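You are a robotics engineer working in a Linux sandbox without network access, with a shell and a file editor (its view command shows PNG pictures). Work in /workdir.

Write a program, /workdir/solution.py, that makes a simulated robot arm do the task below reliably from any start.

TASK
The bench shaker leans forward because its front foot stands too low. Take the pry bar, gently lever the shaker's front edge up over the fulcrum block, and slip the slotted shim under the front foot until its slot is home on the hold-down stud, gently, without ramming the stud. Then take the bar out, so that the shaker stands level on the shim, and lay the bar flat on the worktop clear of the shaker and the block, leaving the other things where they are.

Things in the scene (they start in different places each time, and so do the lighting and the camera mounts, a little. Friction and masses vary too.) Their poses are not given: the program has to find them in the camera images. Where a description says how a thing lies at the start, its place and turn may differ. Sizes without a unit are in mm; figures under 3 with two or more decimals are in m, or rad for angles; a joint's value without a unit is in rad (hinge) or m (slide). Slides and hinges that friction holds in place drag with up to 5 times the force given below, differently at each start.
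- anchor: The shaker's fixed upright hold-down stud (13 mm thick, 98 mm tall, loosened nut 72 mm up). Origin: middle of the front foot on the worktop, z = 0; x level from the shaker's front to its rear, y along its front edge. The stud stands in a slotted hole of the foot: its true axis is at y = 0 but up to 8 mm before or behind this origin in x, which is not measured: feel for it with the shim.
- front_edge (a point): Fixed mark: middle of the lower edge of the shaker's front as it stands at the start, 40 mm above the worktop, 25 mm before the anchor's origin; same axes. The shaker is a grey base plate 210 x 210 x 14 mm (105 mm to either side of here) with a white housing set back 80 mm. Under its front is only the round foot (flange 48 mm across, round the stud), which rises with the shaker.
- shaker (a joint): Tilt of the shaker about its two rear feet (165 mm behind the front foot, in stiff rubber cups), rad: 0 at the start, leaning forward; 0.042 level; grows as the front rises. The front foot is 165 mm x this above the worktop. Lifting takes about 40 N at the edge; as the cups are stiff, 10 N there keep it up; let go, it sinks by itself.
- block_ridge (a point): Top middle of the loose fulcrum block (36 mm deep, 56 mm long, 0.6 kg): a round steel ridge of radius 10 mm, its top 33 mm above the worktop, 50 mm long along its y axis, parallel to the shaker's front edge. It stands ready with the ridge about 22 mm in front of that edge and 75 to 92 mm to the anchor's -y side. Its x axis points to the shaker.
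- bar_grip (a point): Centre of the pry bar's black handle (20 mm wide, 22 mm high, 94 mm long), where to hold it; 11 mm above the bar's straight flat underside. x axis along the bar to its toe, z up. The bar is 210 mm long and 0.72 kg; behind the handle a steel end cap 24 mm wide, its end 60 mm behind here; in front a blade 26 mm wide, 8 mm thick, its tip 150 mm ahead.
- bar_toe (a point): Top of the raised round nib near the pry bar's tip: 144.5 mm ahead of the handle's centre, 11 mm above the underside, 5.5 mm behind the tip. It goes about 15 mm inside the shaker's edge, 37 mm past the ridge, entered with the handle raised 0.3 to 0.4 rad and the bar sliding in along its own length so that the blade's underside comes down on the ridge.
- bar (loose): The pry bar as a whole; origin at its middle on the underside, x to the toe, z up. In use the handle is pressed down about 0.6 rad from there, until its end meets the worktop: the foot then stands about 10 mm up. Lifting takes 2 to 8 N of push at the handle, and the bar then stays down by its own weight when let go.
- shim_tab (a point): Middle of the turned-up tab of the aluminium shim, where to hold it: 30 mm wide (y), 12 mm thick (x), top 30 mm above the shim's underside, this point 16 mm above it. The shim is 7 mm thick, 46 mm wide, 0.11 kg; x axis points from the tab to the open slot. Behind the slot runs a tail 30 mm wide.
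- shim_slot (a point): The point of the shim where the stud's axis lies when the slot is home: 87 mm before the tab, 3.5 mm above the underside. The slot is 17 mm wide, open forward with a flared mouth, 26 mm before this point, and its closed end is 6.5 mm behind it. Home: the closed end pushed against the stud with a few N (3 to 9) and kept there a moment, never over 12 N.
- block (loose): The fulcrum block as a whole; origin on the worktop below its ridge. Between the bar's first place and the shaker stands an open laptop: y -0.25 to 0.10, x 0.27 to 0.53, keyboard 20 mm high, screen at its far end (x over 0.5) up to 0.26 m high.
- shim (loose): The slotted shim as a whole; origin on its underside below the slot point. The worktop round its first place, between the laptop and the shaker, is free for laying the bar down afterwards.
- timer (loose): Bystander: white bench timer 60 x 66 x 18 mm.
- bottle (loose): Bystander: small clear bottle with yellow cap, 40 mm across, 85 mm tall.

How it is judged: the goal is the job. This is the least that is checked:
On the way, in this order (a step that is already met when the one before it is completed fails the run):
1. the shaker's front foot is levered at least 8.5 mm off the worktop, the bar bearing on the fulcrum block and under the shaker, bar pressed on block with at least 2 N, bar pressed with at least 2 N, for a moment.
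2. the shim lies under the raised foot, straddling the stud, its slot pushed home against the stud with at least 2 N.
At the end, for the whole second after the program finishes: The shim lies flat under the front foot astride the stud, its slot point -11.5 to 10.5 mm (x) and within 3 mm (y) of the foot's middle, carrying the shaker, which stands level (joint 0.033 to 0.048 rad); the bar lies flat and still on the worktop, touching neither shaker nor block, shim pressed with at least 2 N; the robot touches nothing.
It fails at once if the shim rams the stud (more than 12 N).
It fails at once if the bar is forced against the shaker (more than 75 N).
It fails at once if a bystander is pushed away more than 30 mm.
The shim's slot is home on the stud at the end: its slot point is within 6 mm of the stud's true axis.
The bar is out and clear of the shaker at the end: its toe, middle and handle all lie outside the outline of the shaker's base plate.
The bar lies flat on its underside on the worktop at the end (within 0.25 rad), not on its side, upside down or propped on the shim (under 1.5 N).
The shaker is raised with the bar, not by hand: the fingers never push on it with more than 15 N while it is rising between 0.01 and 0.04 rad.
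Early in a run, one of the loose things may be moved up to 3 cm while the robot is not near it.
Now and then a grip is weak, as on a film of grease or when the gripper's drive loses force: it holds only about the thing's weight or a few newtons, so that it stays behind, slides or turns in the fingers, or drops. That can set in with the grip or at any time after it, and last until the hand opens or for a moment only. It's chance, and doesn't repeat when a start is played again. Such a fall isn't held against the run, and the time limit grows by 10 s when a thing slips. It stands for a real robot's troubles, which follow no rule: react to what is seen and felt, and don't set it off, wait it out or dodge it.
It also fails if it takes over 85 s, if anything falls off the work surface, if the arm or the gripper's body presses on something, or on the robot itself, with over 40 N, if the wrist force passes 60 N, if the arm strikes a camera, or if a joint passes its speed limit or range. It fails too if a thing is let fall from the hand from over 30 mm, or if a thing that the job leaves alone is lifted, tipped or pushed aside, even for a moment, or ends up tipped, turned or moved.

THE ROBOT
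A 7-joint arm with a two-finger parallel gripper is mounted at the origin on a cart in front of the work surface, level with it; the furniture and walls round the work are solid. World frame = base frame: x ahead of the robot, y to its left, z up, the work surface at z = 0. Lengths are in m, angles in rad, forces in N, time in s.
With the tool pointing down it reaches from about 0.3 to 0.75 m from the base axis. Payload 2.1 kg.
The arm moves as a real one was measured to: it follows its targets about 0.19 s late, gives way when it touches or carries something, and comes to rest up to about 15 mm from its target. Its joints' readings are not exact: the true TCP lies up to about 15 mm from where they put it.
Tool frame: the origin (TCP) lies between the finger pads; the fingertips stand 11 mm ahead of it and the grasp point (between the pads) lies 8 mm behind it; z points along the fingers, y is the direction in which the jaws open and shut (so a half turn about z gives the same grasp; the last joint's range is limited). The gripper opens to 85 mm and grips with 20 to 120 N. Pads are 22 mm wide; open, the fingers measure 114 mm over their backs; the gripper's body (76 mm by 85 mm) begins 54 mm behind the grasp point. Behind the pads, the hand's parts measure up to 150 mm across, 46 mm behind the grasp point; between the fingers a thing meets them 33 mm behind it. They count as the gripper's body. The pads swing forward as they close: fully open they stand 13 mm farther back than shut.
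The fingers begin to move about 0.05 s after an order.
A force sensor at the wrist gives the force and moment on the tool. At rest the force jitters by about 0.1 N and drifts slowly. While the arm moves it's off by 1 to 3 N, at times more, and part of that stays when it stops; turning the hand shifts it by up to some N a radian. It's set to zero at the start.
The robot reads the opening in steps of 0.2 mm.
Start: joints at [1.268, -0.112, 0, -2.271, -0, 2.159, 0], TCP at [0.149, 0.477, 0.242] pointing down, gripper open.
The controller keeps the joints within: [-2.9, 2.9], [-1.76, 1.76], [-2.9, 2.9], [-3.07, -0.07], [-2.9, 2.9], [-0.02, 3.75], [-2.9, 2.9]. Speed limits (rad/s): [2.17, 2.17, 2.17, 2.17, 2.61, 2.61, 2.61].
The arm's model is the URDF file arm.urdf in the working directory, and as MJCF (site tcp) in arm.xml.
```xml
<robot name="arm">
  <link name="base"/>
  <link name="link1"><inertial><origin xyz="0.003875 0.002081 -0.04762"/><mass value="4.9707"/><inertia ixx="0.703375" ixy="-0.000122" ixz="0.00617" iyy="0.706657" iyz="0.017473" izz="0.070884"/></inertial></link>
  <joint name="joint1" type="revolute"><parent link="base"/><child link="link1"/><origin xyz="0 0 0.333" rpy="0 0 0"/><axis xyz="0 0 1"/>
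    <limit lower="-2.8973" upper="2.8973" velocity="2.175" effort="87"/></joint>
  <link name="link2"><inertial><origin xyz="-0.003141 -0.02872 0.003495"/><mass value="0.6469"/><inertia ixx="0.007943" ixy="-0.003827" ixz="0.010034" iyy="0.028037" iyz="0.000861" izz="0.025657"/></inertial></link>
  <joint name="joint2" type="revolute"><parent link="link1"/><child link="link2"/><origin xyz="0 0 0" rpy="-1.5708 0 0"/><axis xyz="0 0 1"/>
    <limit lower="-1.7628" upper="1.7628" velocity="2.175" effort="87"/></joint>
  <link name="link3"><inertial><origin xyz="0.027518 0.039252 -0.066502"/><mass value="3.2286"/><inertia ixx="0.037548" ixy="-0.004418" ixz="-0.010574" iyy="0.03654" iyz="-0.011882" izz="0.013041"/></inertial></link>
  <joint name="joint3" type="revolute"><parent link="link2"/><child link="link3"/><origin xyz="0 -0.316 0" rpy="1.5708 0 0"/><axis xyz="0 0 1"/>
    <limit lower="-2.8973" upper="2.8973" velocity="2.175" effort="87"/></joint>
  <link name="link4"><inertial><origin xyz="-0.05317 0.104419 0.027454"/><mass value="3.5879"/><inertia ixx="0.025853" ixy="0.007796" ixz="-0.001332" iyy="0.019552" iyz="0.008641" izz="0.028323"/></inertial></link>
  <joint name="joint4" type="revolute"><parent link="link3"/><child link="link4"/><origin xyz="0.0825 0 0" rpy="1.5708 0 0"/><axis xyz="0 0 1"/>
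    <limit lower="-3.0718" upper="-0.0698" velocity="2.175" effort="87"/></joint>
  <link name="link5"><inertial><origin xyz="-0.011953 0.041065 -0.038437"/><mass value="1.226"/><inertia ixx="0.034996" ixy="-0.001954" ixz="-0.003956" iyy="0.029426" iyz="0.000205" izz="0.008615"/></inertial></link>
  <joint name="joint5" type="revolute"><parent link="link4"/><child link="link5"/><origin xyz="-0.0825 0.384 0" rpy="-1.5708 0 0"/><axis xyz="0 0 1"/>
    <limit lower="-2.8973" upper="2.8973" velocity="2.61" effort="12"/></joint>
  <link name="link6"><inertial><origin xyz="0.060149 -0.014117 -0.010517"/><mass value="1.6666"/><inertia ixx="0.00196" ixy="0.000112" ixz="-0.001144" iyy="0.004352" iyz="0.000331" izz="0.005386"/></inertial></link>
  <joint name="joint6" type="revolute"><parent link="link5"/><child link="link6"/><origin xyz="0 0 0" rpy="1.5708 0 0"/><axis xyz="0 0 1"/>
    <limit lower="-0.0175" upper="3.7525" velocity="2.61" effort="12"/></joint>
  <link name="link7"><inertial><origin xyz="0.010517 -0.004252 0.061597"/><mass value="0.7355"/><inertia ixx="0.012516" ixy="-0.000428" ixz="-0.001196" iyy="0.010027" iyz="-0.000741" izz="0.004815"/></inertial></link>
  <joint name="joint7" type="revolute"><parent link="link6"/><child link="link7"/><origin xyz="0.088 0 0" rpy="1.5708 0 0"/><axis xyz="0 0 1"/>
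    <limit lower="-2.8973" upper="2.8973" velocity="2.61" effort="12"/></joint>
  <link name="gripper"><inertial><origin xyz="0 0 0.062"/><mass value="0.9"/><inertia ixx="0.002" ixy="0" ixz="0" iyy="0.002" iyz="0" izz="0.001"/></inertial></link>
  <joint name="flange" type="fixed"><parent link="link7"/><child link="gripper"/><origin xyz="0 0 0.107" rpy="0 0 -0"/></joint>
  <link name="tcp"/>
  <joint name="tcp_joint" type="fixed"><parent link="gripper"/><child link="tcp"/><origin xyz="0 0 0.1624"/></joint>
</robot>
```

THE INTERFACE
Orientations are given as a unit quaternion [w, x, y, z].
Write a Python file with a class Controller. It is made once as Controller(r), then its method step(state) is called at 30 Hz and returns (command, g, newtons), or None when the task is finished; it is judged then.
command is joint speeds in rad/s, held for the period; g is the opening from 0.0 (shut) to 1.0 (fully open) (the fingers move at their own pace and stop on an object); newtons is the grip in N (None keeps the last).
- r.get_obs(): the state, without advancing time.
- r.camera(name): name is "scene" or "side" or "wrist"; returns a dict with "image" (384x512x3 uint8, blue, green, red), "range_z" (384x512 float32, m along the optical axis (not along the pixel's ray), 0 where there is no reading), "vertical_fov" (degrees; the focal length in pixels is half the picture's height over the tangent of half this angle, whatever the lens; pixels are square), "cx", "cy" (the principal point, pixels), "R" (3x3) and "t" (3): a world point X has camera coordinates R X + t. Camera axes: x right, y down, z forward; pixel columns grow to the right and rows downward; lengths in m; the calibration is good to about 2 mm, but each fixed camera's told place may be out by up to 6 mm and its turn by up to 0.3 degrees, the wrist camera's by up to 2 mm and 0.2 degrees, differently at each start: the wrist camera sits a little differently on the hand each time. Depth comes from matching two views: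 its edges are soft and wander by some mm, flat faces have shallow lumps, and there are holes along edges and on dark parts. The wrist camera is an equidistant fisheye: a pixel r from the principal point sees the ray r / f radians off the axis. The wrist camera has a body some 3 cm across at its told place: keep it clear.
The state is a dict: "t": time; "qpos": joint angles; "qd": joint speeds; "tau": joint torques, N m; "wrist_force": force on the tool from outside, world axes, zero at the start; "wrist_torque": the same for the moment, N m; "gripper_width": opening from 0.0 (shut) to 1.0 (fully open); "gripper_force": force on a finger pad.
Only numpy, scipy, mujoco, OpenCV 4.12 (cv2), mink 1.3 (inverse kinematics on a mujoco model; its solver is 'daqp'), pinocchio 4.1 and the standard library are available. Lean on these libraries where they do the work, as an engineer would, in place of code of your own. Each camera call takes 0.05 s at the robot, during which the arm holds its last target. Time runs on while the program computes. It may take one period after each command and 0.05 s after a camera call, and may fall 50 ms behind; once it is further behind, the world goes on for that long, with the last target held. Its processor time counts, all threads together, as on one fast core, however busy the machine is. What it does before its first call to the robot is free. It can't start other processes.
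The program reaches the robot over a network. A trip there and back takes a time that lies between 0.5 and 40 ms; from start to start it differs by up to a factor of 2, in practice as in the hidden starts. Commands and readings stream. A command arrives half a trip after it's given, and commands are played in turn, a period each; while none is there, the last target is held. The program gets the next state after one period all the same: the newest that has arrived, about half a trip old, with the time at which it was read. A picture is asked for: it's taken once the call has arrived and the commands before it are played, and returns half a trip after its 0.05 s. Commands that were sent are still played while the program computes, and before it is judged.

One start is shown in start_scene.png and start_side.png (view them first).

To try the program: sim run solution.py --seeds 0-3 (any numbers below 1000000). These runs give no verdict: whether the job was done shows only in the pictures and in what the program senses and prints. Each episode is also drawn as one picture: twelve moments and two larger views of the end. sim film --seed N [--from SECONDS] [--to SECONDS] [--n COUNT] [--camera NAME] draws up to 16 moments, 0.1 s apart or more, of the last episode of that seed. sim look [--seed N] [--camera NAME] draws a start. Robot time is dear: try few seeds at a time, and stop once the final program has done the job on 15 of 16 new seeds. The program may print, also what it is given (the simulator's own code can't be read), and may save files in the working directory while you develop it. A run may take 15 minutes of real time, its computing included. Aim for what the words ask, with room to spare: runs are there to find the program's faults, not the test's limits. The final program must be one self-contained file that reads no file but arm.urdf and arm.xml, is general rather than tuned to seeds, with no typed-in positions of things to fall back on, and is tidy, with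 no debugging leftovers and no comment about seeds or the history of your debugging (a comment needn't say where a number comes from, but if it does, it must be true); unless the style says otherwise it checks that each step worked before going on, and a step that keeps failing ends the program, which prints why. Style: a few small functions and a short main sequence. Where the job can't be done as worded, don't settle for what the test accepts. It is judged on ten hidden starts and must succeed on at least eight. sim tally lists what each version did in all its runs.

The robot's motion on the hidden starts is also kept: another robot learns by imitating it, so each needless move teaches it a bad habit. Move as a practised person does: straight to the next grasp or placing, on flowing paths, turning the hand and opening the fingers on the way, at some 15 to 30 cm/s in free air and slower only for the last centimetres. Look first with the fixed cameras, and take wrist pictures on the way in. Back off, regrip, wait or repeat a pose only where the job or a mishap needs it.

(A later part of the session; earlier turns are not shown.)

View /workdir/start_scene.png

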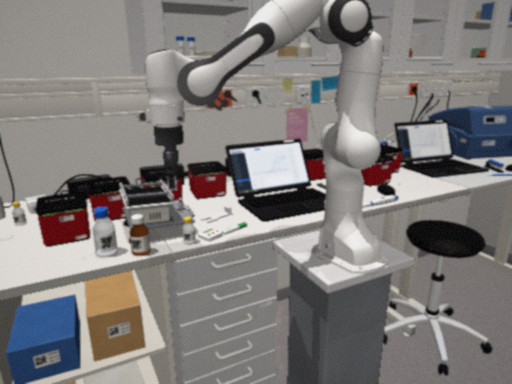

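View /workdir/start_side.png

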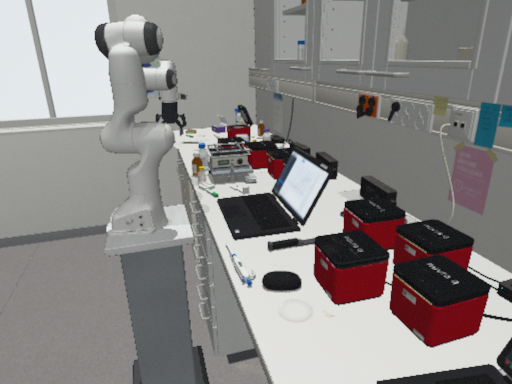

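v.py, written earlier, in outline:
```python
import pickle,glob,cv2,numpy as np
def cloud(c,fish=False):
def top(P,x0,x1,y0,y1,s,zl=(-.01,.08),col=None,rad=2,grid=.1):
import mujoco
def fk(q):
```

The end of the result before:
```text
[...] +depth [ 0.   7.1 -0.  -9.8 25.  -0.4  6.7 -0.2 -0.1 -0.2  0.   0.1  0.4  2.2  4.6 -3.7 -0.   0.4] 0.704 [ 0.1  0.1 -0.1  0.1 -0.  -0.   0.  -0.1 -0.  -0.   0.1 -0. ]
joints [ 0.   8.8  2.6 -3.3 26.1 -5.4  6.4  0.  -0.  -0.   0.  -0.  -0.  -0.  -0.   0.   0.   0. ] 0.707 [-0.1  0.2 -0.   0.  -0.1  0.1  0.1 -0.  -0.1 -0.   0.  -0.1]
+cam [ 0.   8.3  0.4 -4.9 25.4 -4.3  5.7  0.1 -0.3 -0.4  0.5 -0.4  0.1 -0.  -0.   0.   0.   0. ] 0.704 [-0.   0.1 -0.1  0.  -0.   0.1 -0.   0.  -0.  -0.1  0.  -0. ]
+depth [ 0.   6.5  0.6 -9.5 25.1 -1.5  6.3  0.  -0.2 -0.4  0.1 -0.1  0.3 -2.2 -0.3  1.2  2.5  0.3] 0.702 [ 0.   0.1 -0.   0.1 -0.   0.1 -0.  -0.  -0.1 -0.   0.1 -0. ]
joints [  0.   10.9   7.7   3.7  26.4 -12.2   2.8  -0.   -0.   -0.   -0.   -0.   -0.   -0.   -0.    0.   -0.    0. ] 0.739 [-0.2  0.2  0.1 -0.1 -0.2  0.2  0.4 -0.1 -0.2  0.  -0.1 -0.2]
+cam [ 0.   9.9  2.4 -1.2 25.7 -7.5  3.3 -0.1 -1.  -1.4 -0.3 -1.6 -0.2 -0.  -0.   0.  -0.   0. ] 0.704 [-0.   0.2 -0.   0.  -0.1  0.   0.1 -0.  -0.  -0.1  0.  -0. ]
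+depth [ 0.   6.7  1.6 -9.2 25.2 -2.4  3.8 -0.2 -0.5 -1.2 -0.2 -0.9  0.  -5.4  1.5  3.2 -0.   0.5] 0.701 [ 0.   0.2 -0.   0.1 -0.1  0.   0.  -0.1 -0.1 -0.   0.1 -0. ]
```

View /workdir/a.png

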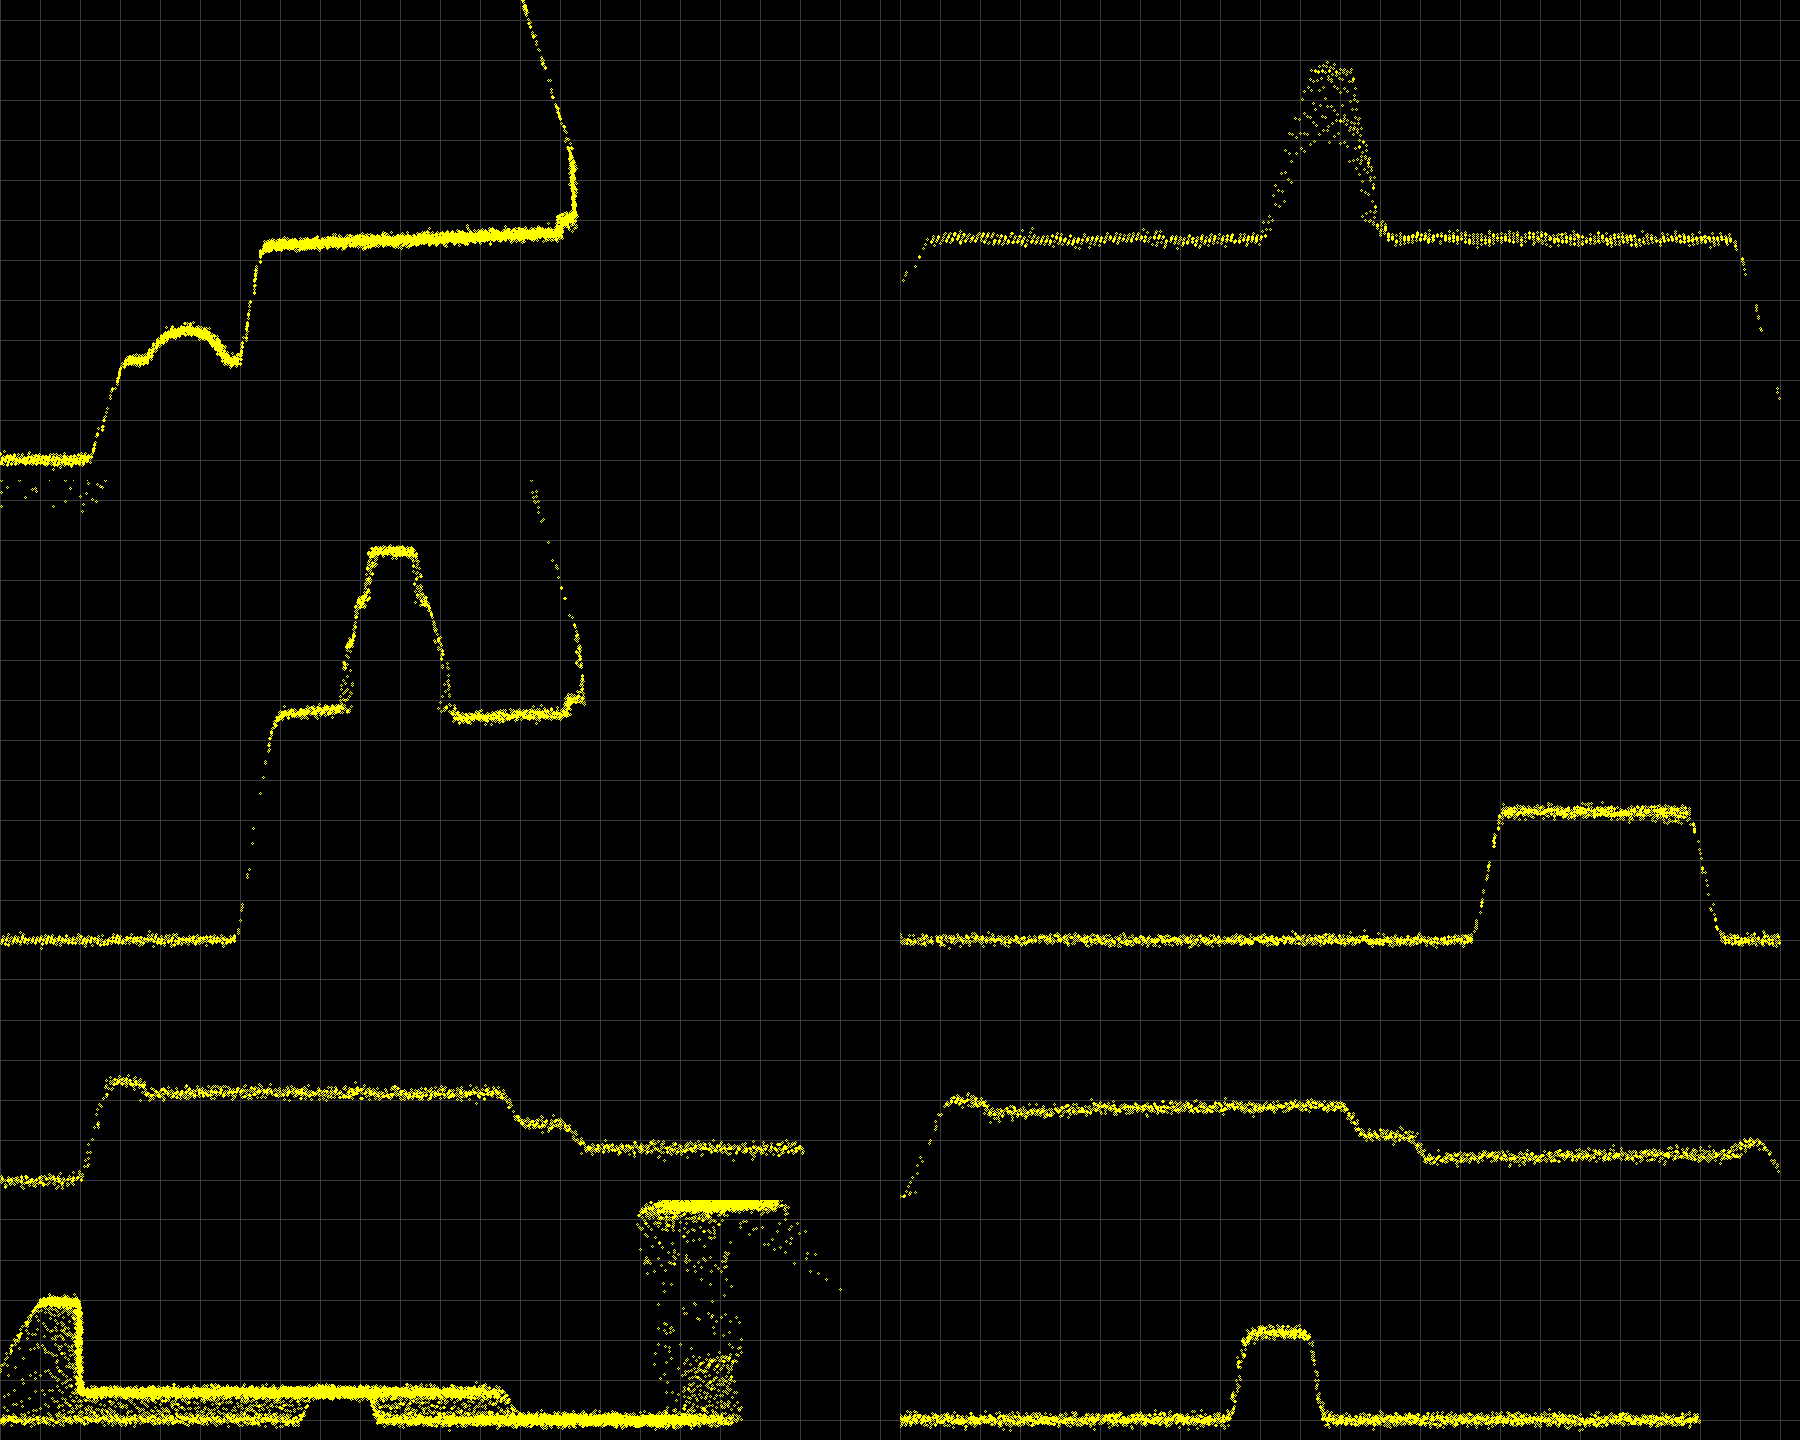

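```bash
cd /workdir; cat > armsim.py <<'E'
import mujoco,numpy as np
KQ=np.array([40,30,50,25,35,25,10.]);KX=np.array([400.]*3+[15]*3);DQ=np.array([5.6,7,3.8,6.2,3.7,2.6,1.4]);DX=np.array([37.]*3+[2]*3)
FC=np.array([.72,.98,.93,.85,.91,.6,.39]);B=np.array([.2,-1.27,-.28,.48,0,.16,0])
class Sim:
    def __init__(s,q,delay=.075,fs=1):
        s.m=mujoco.MjModel.from_xml_path('arm.xml');s.m.opt.gravity[:]=0;s.m.opt.timestep=1/600;s.m.dof_frictionloss[:]=FC*fs;s.m.opt.noslip_iterations=5
        s.d=mujoco.MjData(s.m);s.d.qpos[:]=q;mujoco.mj_forward(s.m,s.d);s.h=[q.copy()]*int(delay*600);s.qt=q.copy();s.F=np.zeros(3)
    def step(s,v,n=20):
        m,d=s.m,s.d;J=np.zeros((6,7));Jt=np.zeros((3,7))
        for i in range(n):
            s.qt=s.qt+v/600;s.h.append(s.qt);e=s.h.pop(0)-d.qpos
            mujoco.mj_jacBody(m,d,J[:3],J[3:],8);mujoco.mj_jacSite(m,d,Jt,None,0)
            d.qfrc_applied[:]=KQ*e+J.T@(KX*(J@e)-DX*(J@d.qvel))-DQ*d.qvel-B+d.qfrc_bias+Jt.T@s.F
            mujoco.mj_step(m,d)
if __name__=='__main__':
    from v import *
    log,_=pickle.load(open(sorted(glob.glob('d/ex1*'))[0],'rb'))
    for dl in(.03,.05,.065,.08):
        s=Sim(log[0]['qpos'],dl);E=[]
        for a,b in zip(log,log[1:]):
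            s.step((b['qt']-a['qt'])*30)
            n=int(round((b['t']-a['t'])*600))-20
            if n>0: s.step(np.zeros(7),n)
            E.append(fk(s.d.qpos)[0]-fk(b['qpos'])[0])
        E=np.array(E)*1000;print(dl,E.std(0),abs(E).max(0),E[-170:].std(0))
E
python armsim.py
```

```text
0.03 [2.7951 3.9312 2.1491] [11.4863 16.2286  9.4236] [0.3229 0.531  0.8011]
0.05 [1.7623 2.5364 1.402 ] [ 6.9584 10.1184  6.2285] [0.2853 0.3191 0.5913]
0.065 [1.0379 1.6092 0.8709] [3.5672 5.5333 3.8569] [0.2639 0.1864 0.4456]
0.08 [0.5796 1.1164 0.4696] [1.4653 2.5542 2.2823] [0.2502 0.1616 0.3246]
```

```bash
cd /workdir; cat > solution.py <<'E'
"""Lever the bench shaker up with the pry bar, shim its front foot, and lay the bar down.

Poses are 4x4 matrices with x forward and z up; a positive pitch points x downwards. The hand's frame sits at the
TCP with x towards the wrist camera. Steps of the job are generators that yield once per control period.
"""
from collections import deque
from dataclasses import dataclass

import cv2
import mink
import mujoco
import numpy as np
from numpy.linalg import inv, norm
from scipy.spatial import cKDTree
from scipy.spatial.transform import Rotation

DT = 1 / 30
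FAST, SLOW = 0.26, 0.08             # m/s in free air and over the last centimetres
TRIES = 4
UP = np.array([0.0, 0.0, 1.0])
LAPTOP_LOW, LAPTOP_HIGH = np.array([0.27, -0.25]), np.array([0.53, 0.10])
JAW_TRAVEL = 0.085
BAR_WEIGHT = 0.72 * 9.81
BAR_END, BAR_TIP, BAR_NIB = -0.060, 0.150, 0.1445
RIDGE_AXIS, RIDGE_RADIUS = 0.023, 0.010
EDGE = -0.025                       # the shaker's front edge in the anchor's frame
PLATE_TOP, PLATE_SLOPE = 0.055, 0.042
ENTRY_PITCH, EXIT_PITCH = 0.40, 0.30
HOME_FORCE = 5.0


class Mishap(Exception):
    """A step went wrong and may be tried again."""


class Failure(Exception):
    """The job cannot go on."""


# ---------------------------------------------------------------- geometry

def frame(x=0.0, y=0.0, z=0.0, yaw=0.0, pitch=0.0):
    cy, sy, cp, sp = np.cos(yaw), np.sin(yaw), np.cos(pitch), np.sin(pitch)
    return np.array([[cy * cp, -sy, cy * sp, x], [sy * cp, cy, sy * sp, y], [-sp, 0, cp, z], [0, 0, 0, 1]])


def rigid(rotation, translation):
    pose = np.eye(4)
    pose[:3, :3], pose[:3, 3] = rotation, translation
    return pose


def coords(pose):
    """x, y, z, yaw and pitch of a pose."""
    return np.r_[pose[:3, 3], np.arctan2(pose[1, 0], pose[0, 0]), -np.arcsin(pose[2, 0])]


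def hand_coords(pose):
    """As coords, with the yaw on the turn that the last joint can reach."""
    c = coords(pose)
    bearing = np.arctan2(c[1], c[0])
    c[3] = bearing + (c[3] - bearing) % (2 * np.pi)
    return c


def transform(pose, points):
    return np.asarray(points) @ pose[:3, :3].T + pose[:3, 3]


def laptop_distance(points):
    xy = points[..., :2]
    return norm(xy - np.clip(xy, LAPTOP_LOW, LAPTOP_HIGH), axis=-1)


def on_ridge(block, tip, pitch, above=0.0):
    """The bar's pose with its tip this far past the ridge and its underside this far above it."""
    return block @ frame(z=RIDGE_AXIS, pitch=pitch) @ frame(x=tip - BAR_TIP, z=RIDGE_RADIUS + above)


# ---------------------------------------------------------------- vision

def outline(faces, slope=0.0, band=0.004, count=600):
    """Sample a thing's top faces (x0, x1, y0, y1, z) as rows x, y, z, weight.

    The weight is positive on a face and negative in the free air just beside it.
    """
    rng = np.random.default_rng(0)
    x0, x1, y0, y1, height = np.array(faces).T
    x = rng.uniform(x0.min() - band, x1.max() + band, (20000, 1))
    y = rng.uniform(y0.min() - band, y1.max() + band, (20000, 1))
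    inside = np.minimum(np.minimum(x - x0, x1 - x), np.minimum(y - y0, y1 - y))
    samples = []
    for z in np.unique(height):
        inset = inside[:, height == z].max(1)
        covered = (inside[:, height > z] > -0.002).any(1)
        keep = ~covered & (inset > -band) & ((inset < band) | (rng.random(len(x)) < 0.25))
        samples.append(np.c_[x, y, z + slope * x, np.minimum(inset / band, 1)][keep])
    return rng.permutation(np.vstack(samples))[:count].astype(np.float32)


@dataclass
class Thing:
    name: str
    samples: np.ndarray
    mark: tuple                     # a point on a top face by which it is searched for
    grasp: np.ndarray = None        # the hand's pose on it
    width: float = 0.0              # between the pads
    pose: np.ndarray = None         # where it was last known to be


def make_things():
    """Origins: the bar's under its handle, the shim's under its slot point, the shaker's at the anchor."""
    bar = outline([(BAR_END, -0.047, -0.012, 0.012, 0.025), (-0.047, 0.047, -0.010, 0.010, 0.022),
                   (0.047, 0.062, -0.012, 0.012, 0.014), (0.050, BAR_TIP, -0.013, 0.013, 0.008)])
    shim = outline([(-0.093, -0.081, -0.015, 0.015, 0.030), (-0.090, -0.0065, -0.015, 0.015, 0.007),
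                    (-0.022, -0.0065, -0.023, 0.023, 0.007), (-0.022, 0.024, -0.023, -0.0085, 0.007),
                    (-0.022, 0.024, 0.0085, 0.023, 0.007)])
    block = outline([(-0.018, 0.018, -0.028, 0.028, 0.025), (-0.007, 0.007, -0.025, 0.025, 0.032)])
    shaker = outline([(EDGE, EDGE + 0.080, -0.105, 0.105, PLATE_TOP)], PLATE_SLOPE)
    return (Thing("bar", bar, (0, 0, 0.022), frame(x=0.018, z=0.014), 0.020),
            Thing("shim", shim, (-0.087, 0, 0.030), frame(x=-0.087, z=0.016), 0.030),
            Thing("block", block, (0, 0, 0.032)), Thing("shaker", shaker, (0, 0.03, PLATE_TOP)))


class View:
    """One depth picture. `blur` is how far off a surface's height may read in it."""

    def __init__(self, shot, fisheye, blur):
        self.depth, self.fisheye, self.blur = shot["range_z"], fisheye, blur
        self.focal = float(len(self.depth) / 2 / np.tan(np.radians(shot["vertical_fov"]) / 2))
        self.centre = float(shot["cx"]), float(shot["cy"])
        self.told = self.pose = inv(rigid(shot["R"], shot["t"]))
        stride = 3 if fisheye else 1
        rows, cols = np.nonzero(self.depth[::stride, ::stride] > 0)
        rows, cols = rows * stride, cols * stride
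        rays = (np.c_[cols, rows] - self.centre) / self.focal
        if fisheye:
            angle = norm(rays, axis=1, keepdims=True) + 1e-9
            rays *= np.tan(angle) / angle
        self.local = np.c_[rays, np.ones(len(rays))] * self.depth[rows, cols, None]
        self.dark = shot["image"][rows, cols].max(1) < 70
        spread = cv2.morphologyEx(self.depth, cv2.MORPH_GRADIENT, np.ones((3, 3), np.uint8))
        self.smooth = spread[rows, cols] < 0.03 * self.depth[rows, cols]

    @property
    def points(self):
        return transform(self.pose, self.local)

    def worktop(self):
        """Indices of points on the bare worktop, and the plane z = a x + b y + c through them."""
        points = self.points
        near = (np.abs(points[:, 2]) < 0.03) & (laptop_distance(points) > 0.02) & (norm(points[:, :2], axis=1) < 0.8)
        index = np.flatnonzero(near)[::5]
        if len(index) < 100:
            raise Failure("the worktop is not in view")
        basis, z = np.c_[points[index, :2], np.ones(len(index))], points[index, 2]
        plane = np.r_[0, 0, np.median(z)]
        for gate in (4, 2.5, 1.5, 1):
            keep = np.abs(z - basis @ plane) < gate * self.blur
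            plane = np.linalg.lstsq(basis[keep], z[keep], rcond=None)[0]
        return index[keep], plane

    def level(self):
        """Correct the camera's pose so that the worktop comes out at z = 0."""
        shear = np.eye(4)
        shear[2, [0, 1, 3]] = -self.worktop()[1]
        self.pose = shear @ self.pose

    def gaps(self, samples, poses):
        """How far below each sample, for each candidate pose, the seen surface lies; nan where nothing is seen."""
        turn = rigid(np.eye(3), 0)[None].repeat(len(poses), 0)
        turn[:, :3, :3], turn[:, :3, 3] = Rotation.from_euler("ZY", poses[:, 3:]).as_matrix(), poses[:, :3]
        rows = np.concatenate([(inv(self.pose) @ turn)[:, :3], turn[:, 2:3]], axis=1).astype(np.float32)
        x, y, z, height = (rows[..., :3] @ samples[:, :3].T + rows[..., 3:]).transpose(1, 0, 2)
        radius = np.sqrt(x * x + y * y) + 1e-9
        scale = self.focal * (np.arctan2(radius, z) / radius if self.fisheye else 1 / z)
        seen = cv2.remap(self.depth, x * scale + self.centre[0], y * scale + self.centre[1], cv2.INTER_NEAREST)
        return np.where(seen > 0, (seen / z - 1) * (float(self.pose[2, 3]) - height), np.nan)

    def score(self, samples, poses, blur):
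        """Agreement of each candidate pose with the picture; hidden samples count neither way."""
        gap = np.nan_to_num(self.gaps(samples, poses), nan=-1.0)
        hit = np.exp(-0.5 * np.minimum(np.abs(gap) / blur, 5) ** 2)
        return (hit - (1 - hit) * (gap > 0)) @ samples[:, 3] / np.abs(samples[:, 3]).sum()


def refine(view, thing, guess, spread):
    """Cross-entropy search about a guess (spread in x, y, z, yaw, pitch). Returns the pose and its score."""
    rng = np.random.default_rng(0)
    mean, cov = coords(guess), np.diag(np.square(spread))
    for blur in view.blur * np.geomspace(2, 1, 10):
        poses = rng.multivariate_normal(mean, cov, 70, check_valid="ignore")
        poses[0] = mean
        best = poses[np.argsort(view.score(thing.samples, poses, float(blur)))[-12:]]
        cov = 0.3 * cov + 0.7 * (best - mean).T @ (best - mean) / len(best)
        mean = best.mean(0)
    return frame(*mean), view.score(thing.samples, mean[None], view.blur)[0]


def search(view, thing, marks, pitches=(0.0,)):
    """Try the thing's mark on each of the given points at all headings, and return the best pose found."""
    marks = marks[np.unique(np.round(marks / (3 * view.blur)), axis=0, return_index=True)[1]]
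    marks = np.random.default_rng(0).permutation(marks)[:500]
    angles = np.array([(yaw, pitch) for yaw in np.arange(-np.pi, np.pi, 0.13) for pitch in pitches])
    offsets = Rotation.from_euler("ZY", angles).apply(thing.mark)
    poses = np.c_[(marks[:, None] - offsets).reshape(-1, 3), np.tile(angles, (len(marks), 1))]
    if not len(poses):
        raise Mishap(f"the {thing.name} is not in view")
    scores = []
    for start in range(0, len(poses), 3000):
        scores.append(view.score(thing.samples[:120], poses[start:start + 3000], 2 * view.blur))
        yield
    poses = poses[np.argsort(np.concatenate(scores))[-200:]]
    return frame(*poses[np.argmax(view.score(thing.samples, poses, 2 * view.blur))])


def find_flat(view, thing, where):
    """Find a thing that stands on the worktop, its mark among the view's points picked by `where`."""
    points = view.points
    marks = points[where & (np.abs(points[:, 2] - thing.mark[2]) < 1.5 * view.blur)]
    marks[:, 2] = thing.mark[2]
    guess = yield from search(view, thing, marks)
    return refine(view, thing, guess, [3 * view.blur, 3 * view.blur, 0, 0.06, 0])


class Calibration:
    """Joint offsets (7), wrist camera shift and turn (6) and depth scale (1), fitted so that the worktop is z = 0."""

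    def __init__(self, arm):
        self.arm = arm
        self.normal = np.diag(np.r_[[0.015] * 7, [0.0012] * 3, [0.002] * 3, 0.005] ** -2.0)
        self.moment, self.values = np.zeros(14), np.zeros(14)

    def learn(self, view, q):
        local = view.local[view.worktop()[0]]
        points, up = transform(view.told, local), view.told[2, :3]
        hand, jacobian = self.arm.kinematics(q)
        slopes = np.c_[jacobian[2] + np.cross(points - hand[:3, 3], UP) @ jacobian[3:],
                       np.tile(up, (len(local), 1)), np.cross(local, up), local @ up]
        weight = 1 / (len(local) * 0.0001 ** 2)
        self.normal += weight * slopes.T @ slopes
        self.moment -= weight * slopes.T @ points[:, 2]
        self.values = np.linalg.solve(self.normal, self.moment)

    def correct(self, view, q):
        """Set the view's true camera pose; returns the change from told to true poses of the hand."""
        offsets, shift, turn, scale = np.split(self.values, [7, 10, 13])
        change = self.arm.kinematics(q + offsets)[0] @ inv(self.arm.kinematics(q)[0])
        view.pose = change @ view.told @ rigid(Rotation.from_rotvec(turn).as_matrix() * (1 + scale), shift)
        return change


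# ---------------------------------------------------------------- motion

class Arm:
    """Plays a queue of hand poses, rounded at the corners, and makes up for the arm's lag, friction and softness."""

    # The arm's impedance (joint and flange terms) and friction, fitted to its logged torques.
    K_JOINT, K_FLANGE = np.diag([40, 30, 50, 25, 35, 25, 10]), np.diag([400] * 3 + [15] * 3)
    D_JOINT, D_FLANGE = np.diag([5.6, 7.0, 3.8, 6.2, 3.7, 2.6, 1.4]), np.diag([37] * 3 + [2] * 3)
    FRICTION = np.array([0.72, 0.98, 0.93, 0.85, 0.91, 0.60, 0.39])
    BIAS = np.array([0.20, -1.27, -0.28, 0.48, 0.0, 0.16, 0.0])
    MAX_SPEED = 0.85 * np.array([2.17] * 4 + [2.61] * 3)
    TOOL = np.diag([-1.0, 1.0, -1.0, 1.0])
    SMOOTHING = np.hanning(13)[1:-1] / np.hanning(13).sum()

    def __init__(self):
        self.model = mujoco.MjModel.from_xml_path("arm.xml")
        self.data = mujoco.MjData(self.model)
        self.ik = mink.Configuration(self.model)
        self.reach = mink.FrameTask("tcp", "site", position_cost=1.0, orientation_cost=1.0)
        self.elbow = mink.PostureTask(self.model, cost=0.01 * np.eye(7)[2])
        self.elbow.set_target(np.zeros(7))
        self.path, self.forces = deque(), deque(maxlen=6)
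        self.offsets, self.friction, self.trim = np.zeros(7), np.zeros(7), np.zeros(7)
        self.push, self.pushing = np.zeros(3), np.zeros(3)      # force the hand is to exert, and its ramp
        self.soft = []                                          # directions left to contact, not to position

    def kinematics(self, q):
        self.data.qpos[:] = q
        mujoco.mj_forward(self.model, self.data)
        jacobian = np.zeros((6, 7))
        mujoco.mj_jacSite(self.model, self.data, jacobian[:3], jacobian[3:], 0)
        return rigid(self.data.site_xmat[0].reshape(3, 3), self.data.site_xpos[0]) @ self.TOOL, jacobian

    def start(self, q, offsets):
        self.target, self.offsets = q.copy(), offsets.copy()
        self.ik.update(q + offsets)
        self.history = deque([q + offsets] * 5, maxlen=5)
        self.halt(self.kinematics(q + offsets)[0])

    def sense(self, state, offsets):
        self.offsets += 0.3 * (offsets - self.offsets)
        self.q = state["qpos"] + self.offsets
        self.hand = self.kinematics(self.q)[0]
        self.forces.append(state["wrist_force"])

    def force(self, periods=2):
        return np.mean(list(self.forces)[-periods:], axis=0)

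    def halt(self, pose):
        self.path.clear()
        self.recent = deque([hand_coords(pose)] * len(self.SMOOTHING), maxlen=len(self.SMOOTHING))

    def plan(self, goal, speed, turn_rate=1.2, pivot=np.eye(4)):
        """Queue a move in which the pivot, a frame fixed to the hand, runs straight."""
        last = self.path[-1] if self.path else self.recent[-1]
        ends = np.array([last, hand_coords(goal)])
        ends[:, :3] = [(frame(*end) @ pivot)[:3, 3] for end in ends]
        change = ends[1] - ends[0]
        periods = max(norm(change[:3]) / speed, norm(change[3:]) / turn_rate, DT) / DT
        for c in np.linspace(*ends, round(periods) + 1)[1:]:
            self.path.append(np.r_[(frame(*c) @ inv(pivot))[:3, 3], c[3:]])

    def arrived(self):
        return not self.path and np.allclose(self.recent[0], self.recent[-1])

    def command(self):
        self.recent.append(self.path.popleft() if self.path else self.recent[-1])
        self.reference = frame(*(self.SMOOTHING @ np.array(self.recent)))
        self.reach.set_target(mink.SE3.from_matrix(self.reference @ self.TOOL))
        for _ in range(2):
            self.ik.integrate_inplace(mink.solve_ik(self.ik, [self.reach, self.elbow], 1, "daqp", damping=1e-6), 1)
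        self.history.append(self.ik.q.copy())
        wanted = self.history[-1] - self.offsets + self.lead()
        speed = np.clip((wanted - self.target) / DT, -self.MAX_SPEED, self.MAX_SPEED)
        self.target += speed * DT
        return speed

    def lead(self):
        """How far the joint targets must stand off the planned joints for the arm to follow the plan."""
        q = np.array(self.history)
        jacobian = self.kinematics(q[-1])[1][:3]
        flange = np.zeros((6, 7))
        mujoco.mj_jacBody(self.model, self.data, flange[:3], flange[3:], self.model.body("gripper").id)
        stiffness = self.K_JOINT + flange.T @ self.K_FLANGE @ flange
        damping = self.D_JOINT + flange.T @ self.D_FLANGE @ flange
        step, inertia = q[-1] - q[-2], np.zeros(7)
        mujoco.mj_mulM(self.model, self.data, inertia, (step - q[-2] + q[-3]) / DT ** 2)

        error = q[1] - self.q
        if self.soft:
            rows = np.array(self.soft) @ jacobian
            give = np.linalg.solve(stiffness, rows.T)
            error -= give @ np.linalg.solve(rows @ give, rows @ error)
        restoring = stiffness @ error
        drag = self.FRICTION * np.clip(step / 0.0004, -0.7, 0.7) + 8 * DT * restoring
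        self.friction = np.clip(self.friction + drag, -self.FRICTION, self.FRICTION)
        self.trim = np.clip(self.trim + 1.5 * DT * restoring, -self.FRICTION, self.FRICTION)
        self.pushing += 0.35 * (self.push - self.pushing)
        torque = (damping @ step / DT + inertia + self.BIAS + self.friction + self.trim + 0.5 * restoring
                  + jacobian.T @ self.pushing)
        return np.linalg.solve(stiffness, torque)
E
cat > tservo.py <<'E'
from solution import *
from armsim import Sim
import time
np.set_printoptions(precision=2,suppress=True,linewidth=200)
for delay,fs in((.07,1),(.09,1),(.12,1),(.09,.8),(.09,1.2)):
    q=np.array([1.268,-.112,0,-2.271,0,2.159,0]);s=Sim(q,delay,fs);a=Arm();a.start(q,np.zeros(7))
    out=[];t0=time.time();vm=0
    for goals in ([(frame(.44,.22,.22,1.57),.26),(frame(.43,-.4,.15,.3),.26),(frame(.44,-.4,.05,.3),.26),(frame(.44,-.4,.014,.3),.08)],'load',
       [(frame(.44,-.4,.07,.3),.2),(frame(.42,-.25,.08,1),.26),(frame(.48,.17,.12,1.57,-.1),.26),(frame(.51,.18,.1,1.57,.4),.15)],[(frame(.51,.22,.083,1.57,.4),.04)],[(frame(.51,.21,.03,1.57,-.2),.04)],[(frame(.42,.19,.016,2),.1)],[(frame(.43,.21,.016,1.57),.06)],[(frame(.43,.25,.016,1.57),.02)]):
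        if goals=='load': s.F[2]=-7.8;a.push=7*UP;continue
        for g,v in goals:a.plan(g,v)
        E=[];R=[];n=0
        while n<30:
            a.sense(dict(qpos=s.d.qpos.copy(),wrist_force=np.zeros(3)),np.zeros(7));v=a.command();s.step(v);vm=max(vm,abs(s.d.qvel).max())
            d=inv(a.kinematics(a.history[1])[0])@a.hand;E.append(norm(d[:3,3])*1000);R.append(1000*norm(Rotation.from_matrix(d[:3,:3]).as_rotvec()))
            n+=a.arrived()
        out.append('%.1f/%.1f/%.1f r%.0f/%.0f'%(max(E),E[-27],E[-1],max(R),R[-27]))
    print(delay,fs,' | '.join(out),vm)
E
python tservo.py
cat > tvis.py <<'E'
from solution import *
import pickle,glob,time
np.set_printoptions(precision=4,suppress=True,linewidth=200)
def run(g):
    t=time.time();n=0
    try:
        while 1: next(g);n+=1
    except StopIteration as e: return '%s %.2f (%d, %.0fms)'%(coords(e.value[0]),e.value[1],n,1000*(time.time()-t))
    except Mishap as e: return str(e)
bar,shim,block,shaker=make_things()
S=[pickle.load(open(f,'rb'))['side'] for f in sorted(glob.glob('d/cap*'))]
for s in S:
    t=time.time();v=View(s,False,.005);v.level();P=v.points;print(time.time()-t)
    reach=norm(P[:,:2],axis=1)<.75
    print('bar',run(find_flat(v,bar,reach&v.dark&(P[:,1]<-.27))),'shaker',run(find_flat(v,shaker,reach&(P[:,1]>.15))))
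for f in sorted(glob.glob('d/ex1*')):
    log,pics=pickle.load(open(f,'rb'));pp={p['tag']:p for p in pics[2:]}
    c=Calibration(Arm())
    for t in('s','r0','m6','r6'):
        v=View(pp[t],True,.002);q=pp[t]['obs']['qpos'];c.correct(v,q);c.learn(v,q);print(t,(c.values*1000).round(1))
    for t in('m0','r0','m1','r1','r2','r3','m5','r5','r6'):
        v=View(pp[t],True,.002);c.correct(v,pp[t]['obs']['qpos']);P=v.points
        print(t,v.worktop()[1],end=' ')
        if t[1]>'4': print(run(find_flat(v,bar,v.smooth&v.dark&(P[:,1]<-.27))));continue
        k=v.smooth&(norm(P[:,:2]-(.45,.3),axis=1)<.15)
        print(np.median(P[k&(abs(P[:,2]-.098)<.003)&(norm(P[:,:2]-(.43,.36),axis=1)<.04)],axis=0))
        for th in(shaker,block,shim): print('     ',th.name,run(find_flat(v,th,k)))
E
python tvis.py 2>&1 | grep -v -i warn
```

```text
0.07 1 5.2/2.1/1.4 r10/3 | 8.1/4.0/0.6 r12/7 | 1.0/0.5/0.4 r7/1 | 2.0/0.8/0.9 r5/3 | 2.4/1.1/1.4 r5/3 | 2.4/2.0/1.6 r10/8 | 1.5/0.3/0.0 r4/1 1.8695650776962331
0.09 1 9.5/3.7/1.4 r31/7 | 12.7/4.9/1.9 r36/24 | 1.9/1.2/0.8 r7/1 | 2.4/1.8/2.3 r11/7 | 2.9/2.8/1.3 r15/10 | 2.8/1.6/1.8 r35/19 | 2.0/0.8/0.3 r7/0 1.94865937209437
0.12 1 16.6/4.0/0.6 r64/11 | 21.2/5.2/4.6 r73/48 | 4.5/2.5/2.2 r10/1 | 3.6/3.6/1.1 r25/14 | 6.0/5.5/3.3 r29/21 | 3.6/3.1/1.7 r68/38 | 3.1/1.5/1.2 r4/1 2.02100302606488
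0.09 0.8 9.7/4.1/3.9 r28/6 | 11.6/5.2/3.4 r32/26 | 3.1/1.2/0.6 r9/2 | 3.3/2.3/1.8 r9/7 | 3.7/2.9/3.7 r14/9 | 4.5/2.3/2.4 r31/21 | 3.0/0.4/0.5 r8/2 1.9477135997252684
0.09 1.2 9.2/3.0/1.9 r33/6 | 11.8/4.5/1.1 r39/22 | 2.0/1.0/0.5 r6/1 | 2.2/1.4/0.9 r16/7 | 4.2/2.5/1.5 r17/11 | 2.9/1.7/1.4 r33/19 | 2.1/0.3/0.3 r4/0 1.9421966688521894
  return _methods._mean(a, axis=axis, dtype=dtype,
  ret = um.true_divide(
0.0662534236907959
bar [ 0.3647 -0.4184  0.      0.2229  0.    ] 0.41 (1, 51ms) shaker [ 0.4323  0.4091 -0.     -1.7299  0.    ] 0.48 (3, 65ms)
0.053354501724243164
bar [ 0.3846 -0.3621  0.      0.3141  0.    ] 0.39 (1, 34ms) shaker [ 0.4596  0.4084 -0.      1.7089  0.    ] 0.55 (2, 61ms)
0.04891848564147949
bar [ 0.42   -0.3738  0.      0.3536  0.    ] 0.34 (1, 39ms) shaker [ 0.4265  0.4252  0.     -1.9434  0.    ] 0.45 (3, 60ms)
0.048505544662475586
bar [ 0.4256 -0.4138  0.     -2.9352  0.    ] 0.20 (1, 33ms) shaker [ 0.4216  0.3912  0.     -1.8726  0.    ] 0.46 (3, 64ms)
s [ 0.  10.  -3.9 -8.8 29.2  0.6 -0.  -0.  -0.   0.2 -0.   0.6  0.2 -0.8]
r0 [ 0.  13.6 -5.2 -6.8 26.4  2.9  0.1  0.  -0.1  0.2  0.2  1.8  0.5 -2.3]
m6 [  0.    5.   -3.4 -15.6  26.4   3.2  -1.    0.   -0.    0.1   0.2   1.4   0.4  -0.8]
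r6 [  0.    4.3  -2.5 -16.6  26.4   3.6  -1.1   0.    0.   -0.1   0.2   1.4   0.4  -0.5]
m0 [-0.      0.0008  0.0003] [0.4146 0.3499 0.0973]
      shaker [0.4154 0.3441 0.     1.5079 0.    ] 0.38 (4, 89ms)
      block [ 0.4935  0.2976  0.     -1.5876  0.    ] 0.40 (1, 26ms)
      shim [0.3613 0.2609 0.     2.0604 0.    ] 0.85 (1, 28ms)
r0 [-0.0002 -0.      0.0003] [0.4169 0.3489 0.0974]
      shaker [0.4187 0.3425 0.     1.5203 0.    ] 0.60 (7, 104ms)
      block [ 0.4938  0.2953  0.     -1.6203  0.    ] 0.66 (1, 26ms)
      shim [0.362  0.2577 0.     2.0651 0.    ] 0.81 (1, 29ms)
m1 [ 0.0006 -0.     -0.    ] [0.4171 0.347  0.0973]
      shaker [0.4189 0.3411 0.     1.5269 0.    ] 0.64 (7, 122ms)
      block [ 0.4936  0.2947  0.     -1.6293  0.    ] 0.71 (1, 26ms)
      shim [0.3619 0.2568 0.     2.0704 0.    ] 0.87 (1, 26ms)
r1 [ 0.0002 -0.      0.    ] [0.4173 0.347  0.0971]
      shaker [0.4188 0.3416 0.     1.5234 0.    ] 0.63 (7, 134ms)
      block [ 0.4941  0.2943  0.     -1.6277  0.    ] 0.72 (1, 25ms)
      shim [0.3621 0.2573 0.     2.0656 0.    ] 0.87 (1, 28ms)
r2 [-0.004   0.0008  0.0018] [nan nan nan]
      shaker [0.4135 0.342  0.     1.5251 0.    ] 0.26 (3, 74ms)
      block [ 0.4939  0.2956  0.     -1.6074  0.    ] 0.69 (1, 28ms)
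      shim [ 0.3617  0.2582 -0.      2.0763  0.    ] 0.83 (1, 30ms)
r3 [-0.0005  0.0001  0.0002] [nan nan nan]
      shaker [0.4096 0.3405 0.     1.5245 0.    ] 0.32 (4, 84ms)
      block [ 0.4926  0.2931  0.     -1.6337  0.    ] 0.77 (1, 28ms)
      shim [0.3607 0.2568 0.     2.0628 0.    ] 0.88 (1, 32ms)
m5 [0.0011 0.001  0.0003] [ 0.4492 -0.3874  0.      0.303   0.    ] 0.80 (2, 38ms)
r5 [0.0005 0.0003 0.0002] [ 0.4467 -0.39    0.      0.3124  0.    ] 0.66 (2, 38ms)
r6 [-0.0004 -0.0004  0.0001] [ 0.4457 -0.3901  0.      0.3251  0.    ] 0.47 (2, 42ms)
s [ 0.   6.6 -3.5 -6.4 26.  -5.2 -0.  -0.  -0.   0.   0.1  0.5  0.1 -1.6]
r0 [ 0.  11.7 -3.2 -3.  25.5 -3.3 -0.   0.  -0.  -0.  -0.1  0.3  0.1 -3.5]
m6 [ 0.   7.4  1.7 -8.  25.9 -2.6 -0.1  0.   0.  -0.  -0.1  0.2  0.  -3.2]
r6 [ 0.   6.8  0.8 -9.  25.8 -2.1 -0.3  0.   0.  -0.1 -0.1  0.1  0.  -3.2]
m0 [ 0.0007 -0.0002  0.0003] [0.4423 0.3958 0.0963]
      shaker [ 0.4466  0.4014 -0.      1.6233  0.    ] 0.58 (6, 134ms)
      block [ 0.524   0.3603  0.     -1.5252  0.    ] 0.66 (1, 32ms)
      shim [0.377  0.2727 0.     1.8035 0.    ] 0.86 (1, 33ms)
r0 [-0.0001 -0.0001  0.0003] [0.4445 0.3949 0.0974]
      shaker [0.4466 0.4005 0.     1.6237 0.    ] 0.68 (6, 105ms)
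      block [0.5249 0.358  0.     1.6072 0.    ] 0.75 (1, 26ms)
      shim [0.376  0.2718 0.     1.8134 0.    ] 0.86 (1, 27ms)
m1 [ 0.0006 -0.0003  0.    ] [0.4436 0.3954 0.097 ]
      shaker [0.448  0.3995 0.     1.625  0.    ] 0.53 (6, 105ms)
      block [0.5236 0.3579 0.     1.5862 0.    ] 0.79 (1, 31ms)
      shim [0.3766 0.2708 0.     1.8171 0.    ] 0.87 (1, 31ms)
r1 [ 0.0003 -0.0003  0.    ] [0.4453 0.3948 0.0974]
      shaker [0.4475 0.3992 0.     1.6196 0.    ] 0.37 (4, 82ms)
      block [0.5239 0.3576 0.     1.5879 0.    ] 0.82 (1, 25ms)
      shim [0.376  0.271  0.     1.8163 0.    ] 0.88 (1, 20ms)
r2 [-0.0029 -0.0002  0.0017] [nan nan nan]
      shaker [0.4145 0.4088 0.     1.9588 0.    ] 0.02 (1, 17ms)
      block [ 0.4018  0.1934  0.     -1.4123  0.    ] 0.23 (1, 17ms)
      shim [0.3763 0.2712 0.     1.8165 0.    ] 0.82 (1, 16ms)
r3 [-0.0003 -0.0011  0.0004] [nan nan nan]
      shaker [0.5625 0.4147 0.     1.8246 0.    ] 0.03 (1, 19ms)
      block [0.523  0.3573 0.     1.5825 0.    ] 0.79 (1, 22ms)
      shim [0.3753 0.2704 0.     1.8149 0.    ] 0.88 (1, 23ms)
m5 [ 0.0004 -0.0001  0.0002] the bar is not in view
r5 [-0.0003 -0.0005  0.0001] [ 0.3688 -0.3784  0.      0.3311  0.    ] 0.80 (1, 22ms)
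r6 [-0.0002 -0.0002  0.    ] [ 0.367  -0.3791  0.      0.3325  0.    ] 0.82 (2, 32ms)
s [ 0.   4.9 -3.1 -5.1 23.  -6.6 -0.   0.   0.  -0.   0.1  0.5  0.1 -1.9]
r0 [ 0.  12.  -0.6 -0.1 25.9 -5.7 -0.2  0.   0.  -0.1 -1.  -2.  -0.6 -4.3]
m6 [ 0.   7.7  3.1 -5.  26.2 -5.1 -1.2  0.   0.  -0.1 -1.1 -2.1 -0.6 -4. ]
r6 [ 0.   7.2  2.1 -5.7 26.1 -4.8 -1.1  0.   0.  -0.3 -1.  -2.2 -0.6 -3.7]
m0 [ 0.0008 -0.      0.0002] [0.4241 0.3899 0.098 ]
      shaker [0.4251 0.3871 0.     1.5334 0.    ] 0.57 (6, 78ms)
      block [0.4313 0.3015 0.     2.1624 0.    ] 0.16 (1, 17ms)
      shim [0.3744 0.3647 0.     2.1475 0.    ] 0.55 (1, 17ms)
r0 [-0.0001 -0.0002  0.0003] [0.4262 0.3879 0.0974]
      shaker [0.4266 0.3853 0.     1.5453 0.    ] 0.67 (7, 88ms)
      block [ 0.5115  0.3377  0.     -1.6382  0.    ] 0.72 (1, 21ms)
      shim [0.3748 0.3638 0.     2.1334 0.    ] 0.60 (1, 21ms)
m1 [ 0.0002 -0.      0.0001] [0.4251 0.3871 0.0977]
      shaker [0.4267 0.3848 0.     1.5309 0.    ] 0.66 (7, 94ms)
      block [ 0.511   0.3373  0.     -1.6465  0.    ] 0.77 (1, 19ms)
      shim [0.3751 0.364  0.     2.1294 0.    ] 0.62 (1, 19ms)
r1 [ 0.0001 -0.0002  0.0001] [0.4259 0.3869 0.0973]
      shaker [0.4276 0.3841 0.     1.5339 0.    ] 0.53 (6, 82ms)
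      block [ 0.5108  0.3371  0.     -1.6248  0.    ] 0.79 (1, 24ms)
      shim [0.3751 0.3634 0.     2.1393 0.    ] 0.63 (1, 22ms)
r2 [-0.0024  0.0007  0.0016] [nan nan nan]
      shaker [0.426  0.3838 0.     1.4928 0.    ] 0.07 (1, 22ms)
      block [ 0.5104  0.3379  0.     -1.6036  0.    ] 0.72 (1, 24ms)
      shim [0.3748 0.3637 0.     2.1408 0.    ] 0.57 (1, 25ms)
r3 [-0.0001  0.0001 -0.    ] [nan nan nan]
      shaker [0.5642 0.414  0.     2.003  0.    ] 0.04 (1, 25ms)
      block [ 0.5098  0.3369 -0.     -1.633   0.    ] 0.80 (1, 22ms)
      shim [0.3747 0.3634 0.     2.1177 0.    ] 0.64 (1, 23ms)
m5 [0.0002 0.     0.0004] [ 0.4216 -0.3695  0.      0.3364  0.    ] 0.77 (2, 26ms)
r5 [-0.0001 -0.0001  0.0002] [ 0.4187 -0.3711  0.      0.3397  0.    ] 0.78 (2, 27ms)
r6 [-0.0002 -0.      0.0002] [ 0.4196 -0.3711  0.      0.3498  0.    ] 0.59 (2, 33ms)
```

```bash
cd /workdir; python - <<'E'
s=open('solution.py').read()
s=s.replace("error = q[1] - self.q","error = P[5] * q[0] + (1 - P[5]) * q[1] - self.q")
s=s.replace("np.clip(step / 0.0004, -0.7, 0.7) + 8 * DT * restoring","np.clip(step / P[3], -P[4], P[4]) + P[0] * DT * restoring")
s=s.replace("self.trim + 1.5 * DT * restoring","self.trim + P[1] * DT * restoring / (1 + norm(step) / DT / P[6])")
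s=s.replace("+ 0.5 * restoring","+ P[2] * restoring")
s=s.replace("TRIES = 4","TRIES = 4\nP=[8,1.5,.5,.0004,.7,.5,10]")
open('soltune.py','w').write(s)
E
cat > tservo.py <<'E'
import os;os.environ['OMP_NUM_THREADS']='1';os.environ['OPENBLAS_NUM_THREADS']='1'
import soltune
from soltune import *
from armsim import Sim
from multiprocessing import Pool
np.set_printoptions(precision=4,suppress=True,linewidth=200)
def ev(p,show=False):
  soltune.P[:]=p;C=[]
  for delay,fs,w in((.075,1,7.8),(.1,1,6.4),(.085,.9,7.1)):
    q=np.array([1.268,-.112,0,-2.271,0,2.159,0]);s=Sim(q,delay,fs);a=Arm();a.start(q,np.zeros(7))
    out=[]
    for goals in ([(frame(.44,.22,.22,1.57),.26),(frame(.43,-.4,.15,.3),.26),(frame(.44,-.4,.05,.3),.26),(frame(.44,-.4,.014,.3),.08)],'load',
       [(frame(.44,-.4,.07,.3),.2),(frame(.42,-.25,.08,1),.26),(frame(.48,.17,.12,1.57,-.1),.26),(frame(.51,.18,.1,1.57,.4),.15),(frame(.51,.185,.09,1.57,.4),.03)],[(frame(.51,.22,.083,1.57,.4),.04)],[(frame(.51,.21,.03,1.57,-.2),.04)],[(frame(.45,.21,.09,1.7),.2),(frame(.42,.19,.05,2),.2),(frame(.42,.19,.016,2),.08)],[(frame(.43,.21,.016,1.57),.06)],[(frame(.43,.25,.016,1.57),.02)]):
        if goals=='load': s.F[2]=-w;a.push=7*UP;continue
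        for g,v in goals:a.plan(g,v)
        E=[];R=[];n=0
        while n<14:
            a.sense(dict(qpos=s.d.qpos.copy(),wrist_force=np.zeros(3)),np.zeros(7));v=a.command();s.step(v)
            if len(a.path)==35 and len(goals)>2: s.step(0*v,45)
            d=inv(a.kinematics((a.history[1]+a.history[2])/2)[0])@a.hand;E.append(norm(d[:3,3])*1000);R.append(1000*norm(Rotation.from_matrix(d[:3,:3]).as_rotvec()))
            n+=a.arrived()
        C.append(np.mean(np.square(E[-20:]))+np.mean(np.square(R[-20:]))/100)
        out.append('%.1f/%.1f/%.1f r%.0f/%.0f'%(max(E),E[-11],E[-1],max(R),R[-11]))
    if show: print(delay,fs,' | '.join(out))
  return np.sqrt(np.mean(C))
if __name__=='__main__':
    rng=np.random.default_rng(0);mu=np.log([4,1.5,.4,.0004,.7,.5,.1]);sd=np.ones(7)*.6
    with Pool(4) as po:
      for it in range(7):
        X=rng.normal(mu,sd,(28,7));c=np.array(po.map(ev,np.exp(X)));b=X[np.argsort(c)[:7]];mu=b.mean(0);sd=.5*sd+.5*b.std(0);print(np.sort(c)[:3],np.exp(mu))
    print(ev(np.exp(mu),True))
E
time python tservo.py
```

```text
[1.7713 1.8404 1.861 ] [4.844  1.1278 0.2442 0.0005 0.9002 0.4721 0.0938]
[1.7523 1.7732 1.7906] [5.8957 0.8388 0.1742 0.0004 1.0309 0.6288 0.0775]
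[1.7115 1.7165 1.7412] [7.7757 0.686  0.1591 0.0004 1.505  0.5776 0.0772]
[1.6278 1.6394 1.6513] [11.1011  0.5394  0.1086  0.0004  1.4845  0.6046  0.0626]
[1.5924 1.636  1.6432] [14.5558  0.5184  0.101   0.0004  1.3887  0.626   0.0545]
[1.5898 1.6032 1.6105] [17.806   0.482   0.0992  0.0005  1.4116  0.5901  0.0642]
[1.5712 1.5797 1.5917] [20.8953  0.4433  0.085   0.0005  1.5566  0.5531  0.0636]
0.075 1 14.0/0.5/0.4 r36/1 | 15.0/1.2/1.0 r36/2 | 1.6/1.1/1.0 r3/2 | 1.5/1.3/0.9 r13/2 | 8.0/0.6/0.6 r33/1 | 2.3/0.7/0.5 r34/6 | 1.2/0.2/0.2 r1/1
0.1 1 18.8/0.8/0.8 r65/3 | 20.4/2.8/0.3 r68/5 | 2.5/0.7/0.7 r1/1 | 2.9/0.7/0.6 r24/3 | 13.4/1.0/0.8 r59/1 | 3.3/0.9/0.6 r63/8 | 1.5/0.4/0.5 r1/1
0.085 0.9 15.7/1.1/1.2 r46/5 | 16.9/2.6/1.8 r47/6 | 2.2/0.7/0.7 r4/2 | 2.4/1.1/0.3 r15/4 | 10.4/0.9/1.4 r42/1 | 3.1/0.8/0.8 r44/8 | 2.0/0.2/0.5 r3/1
1.5877038130466488

real	2m19.010s
user	8m7.911s
sys	0m0.247s
```

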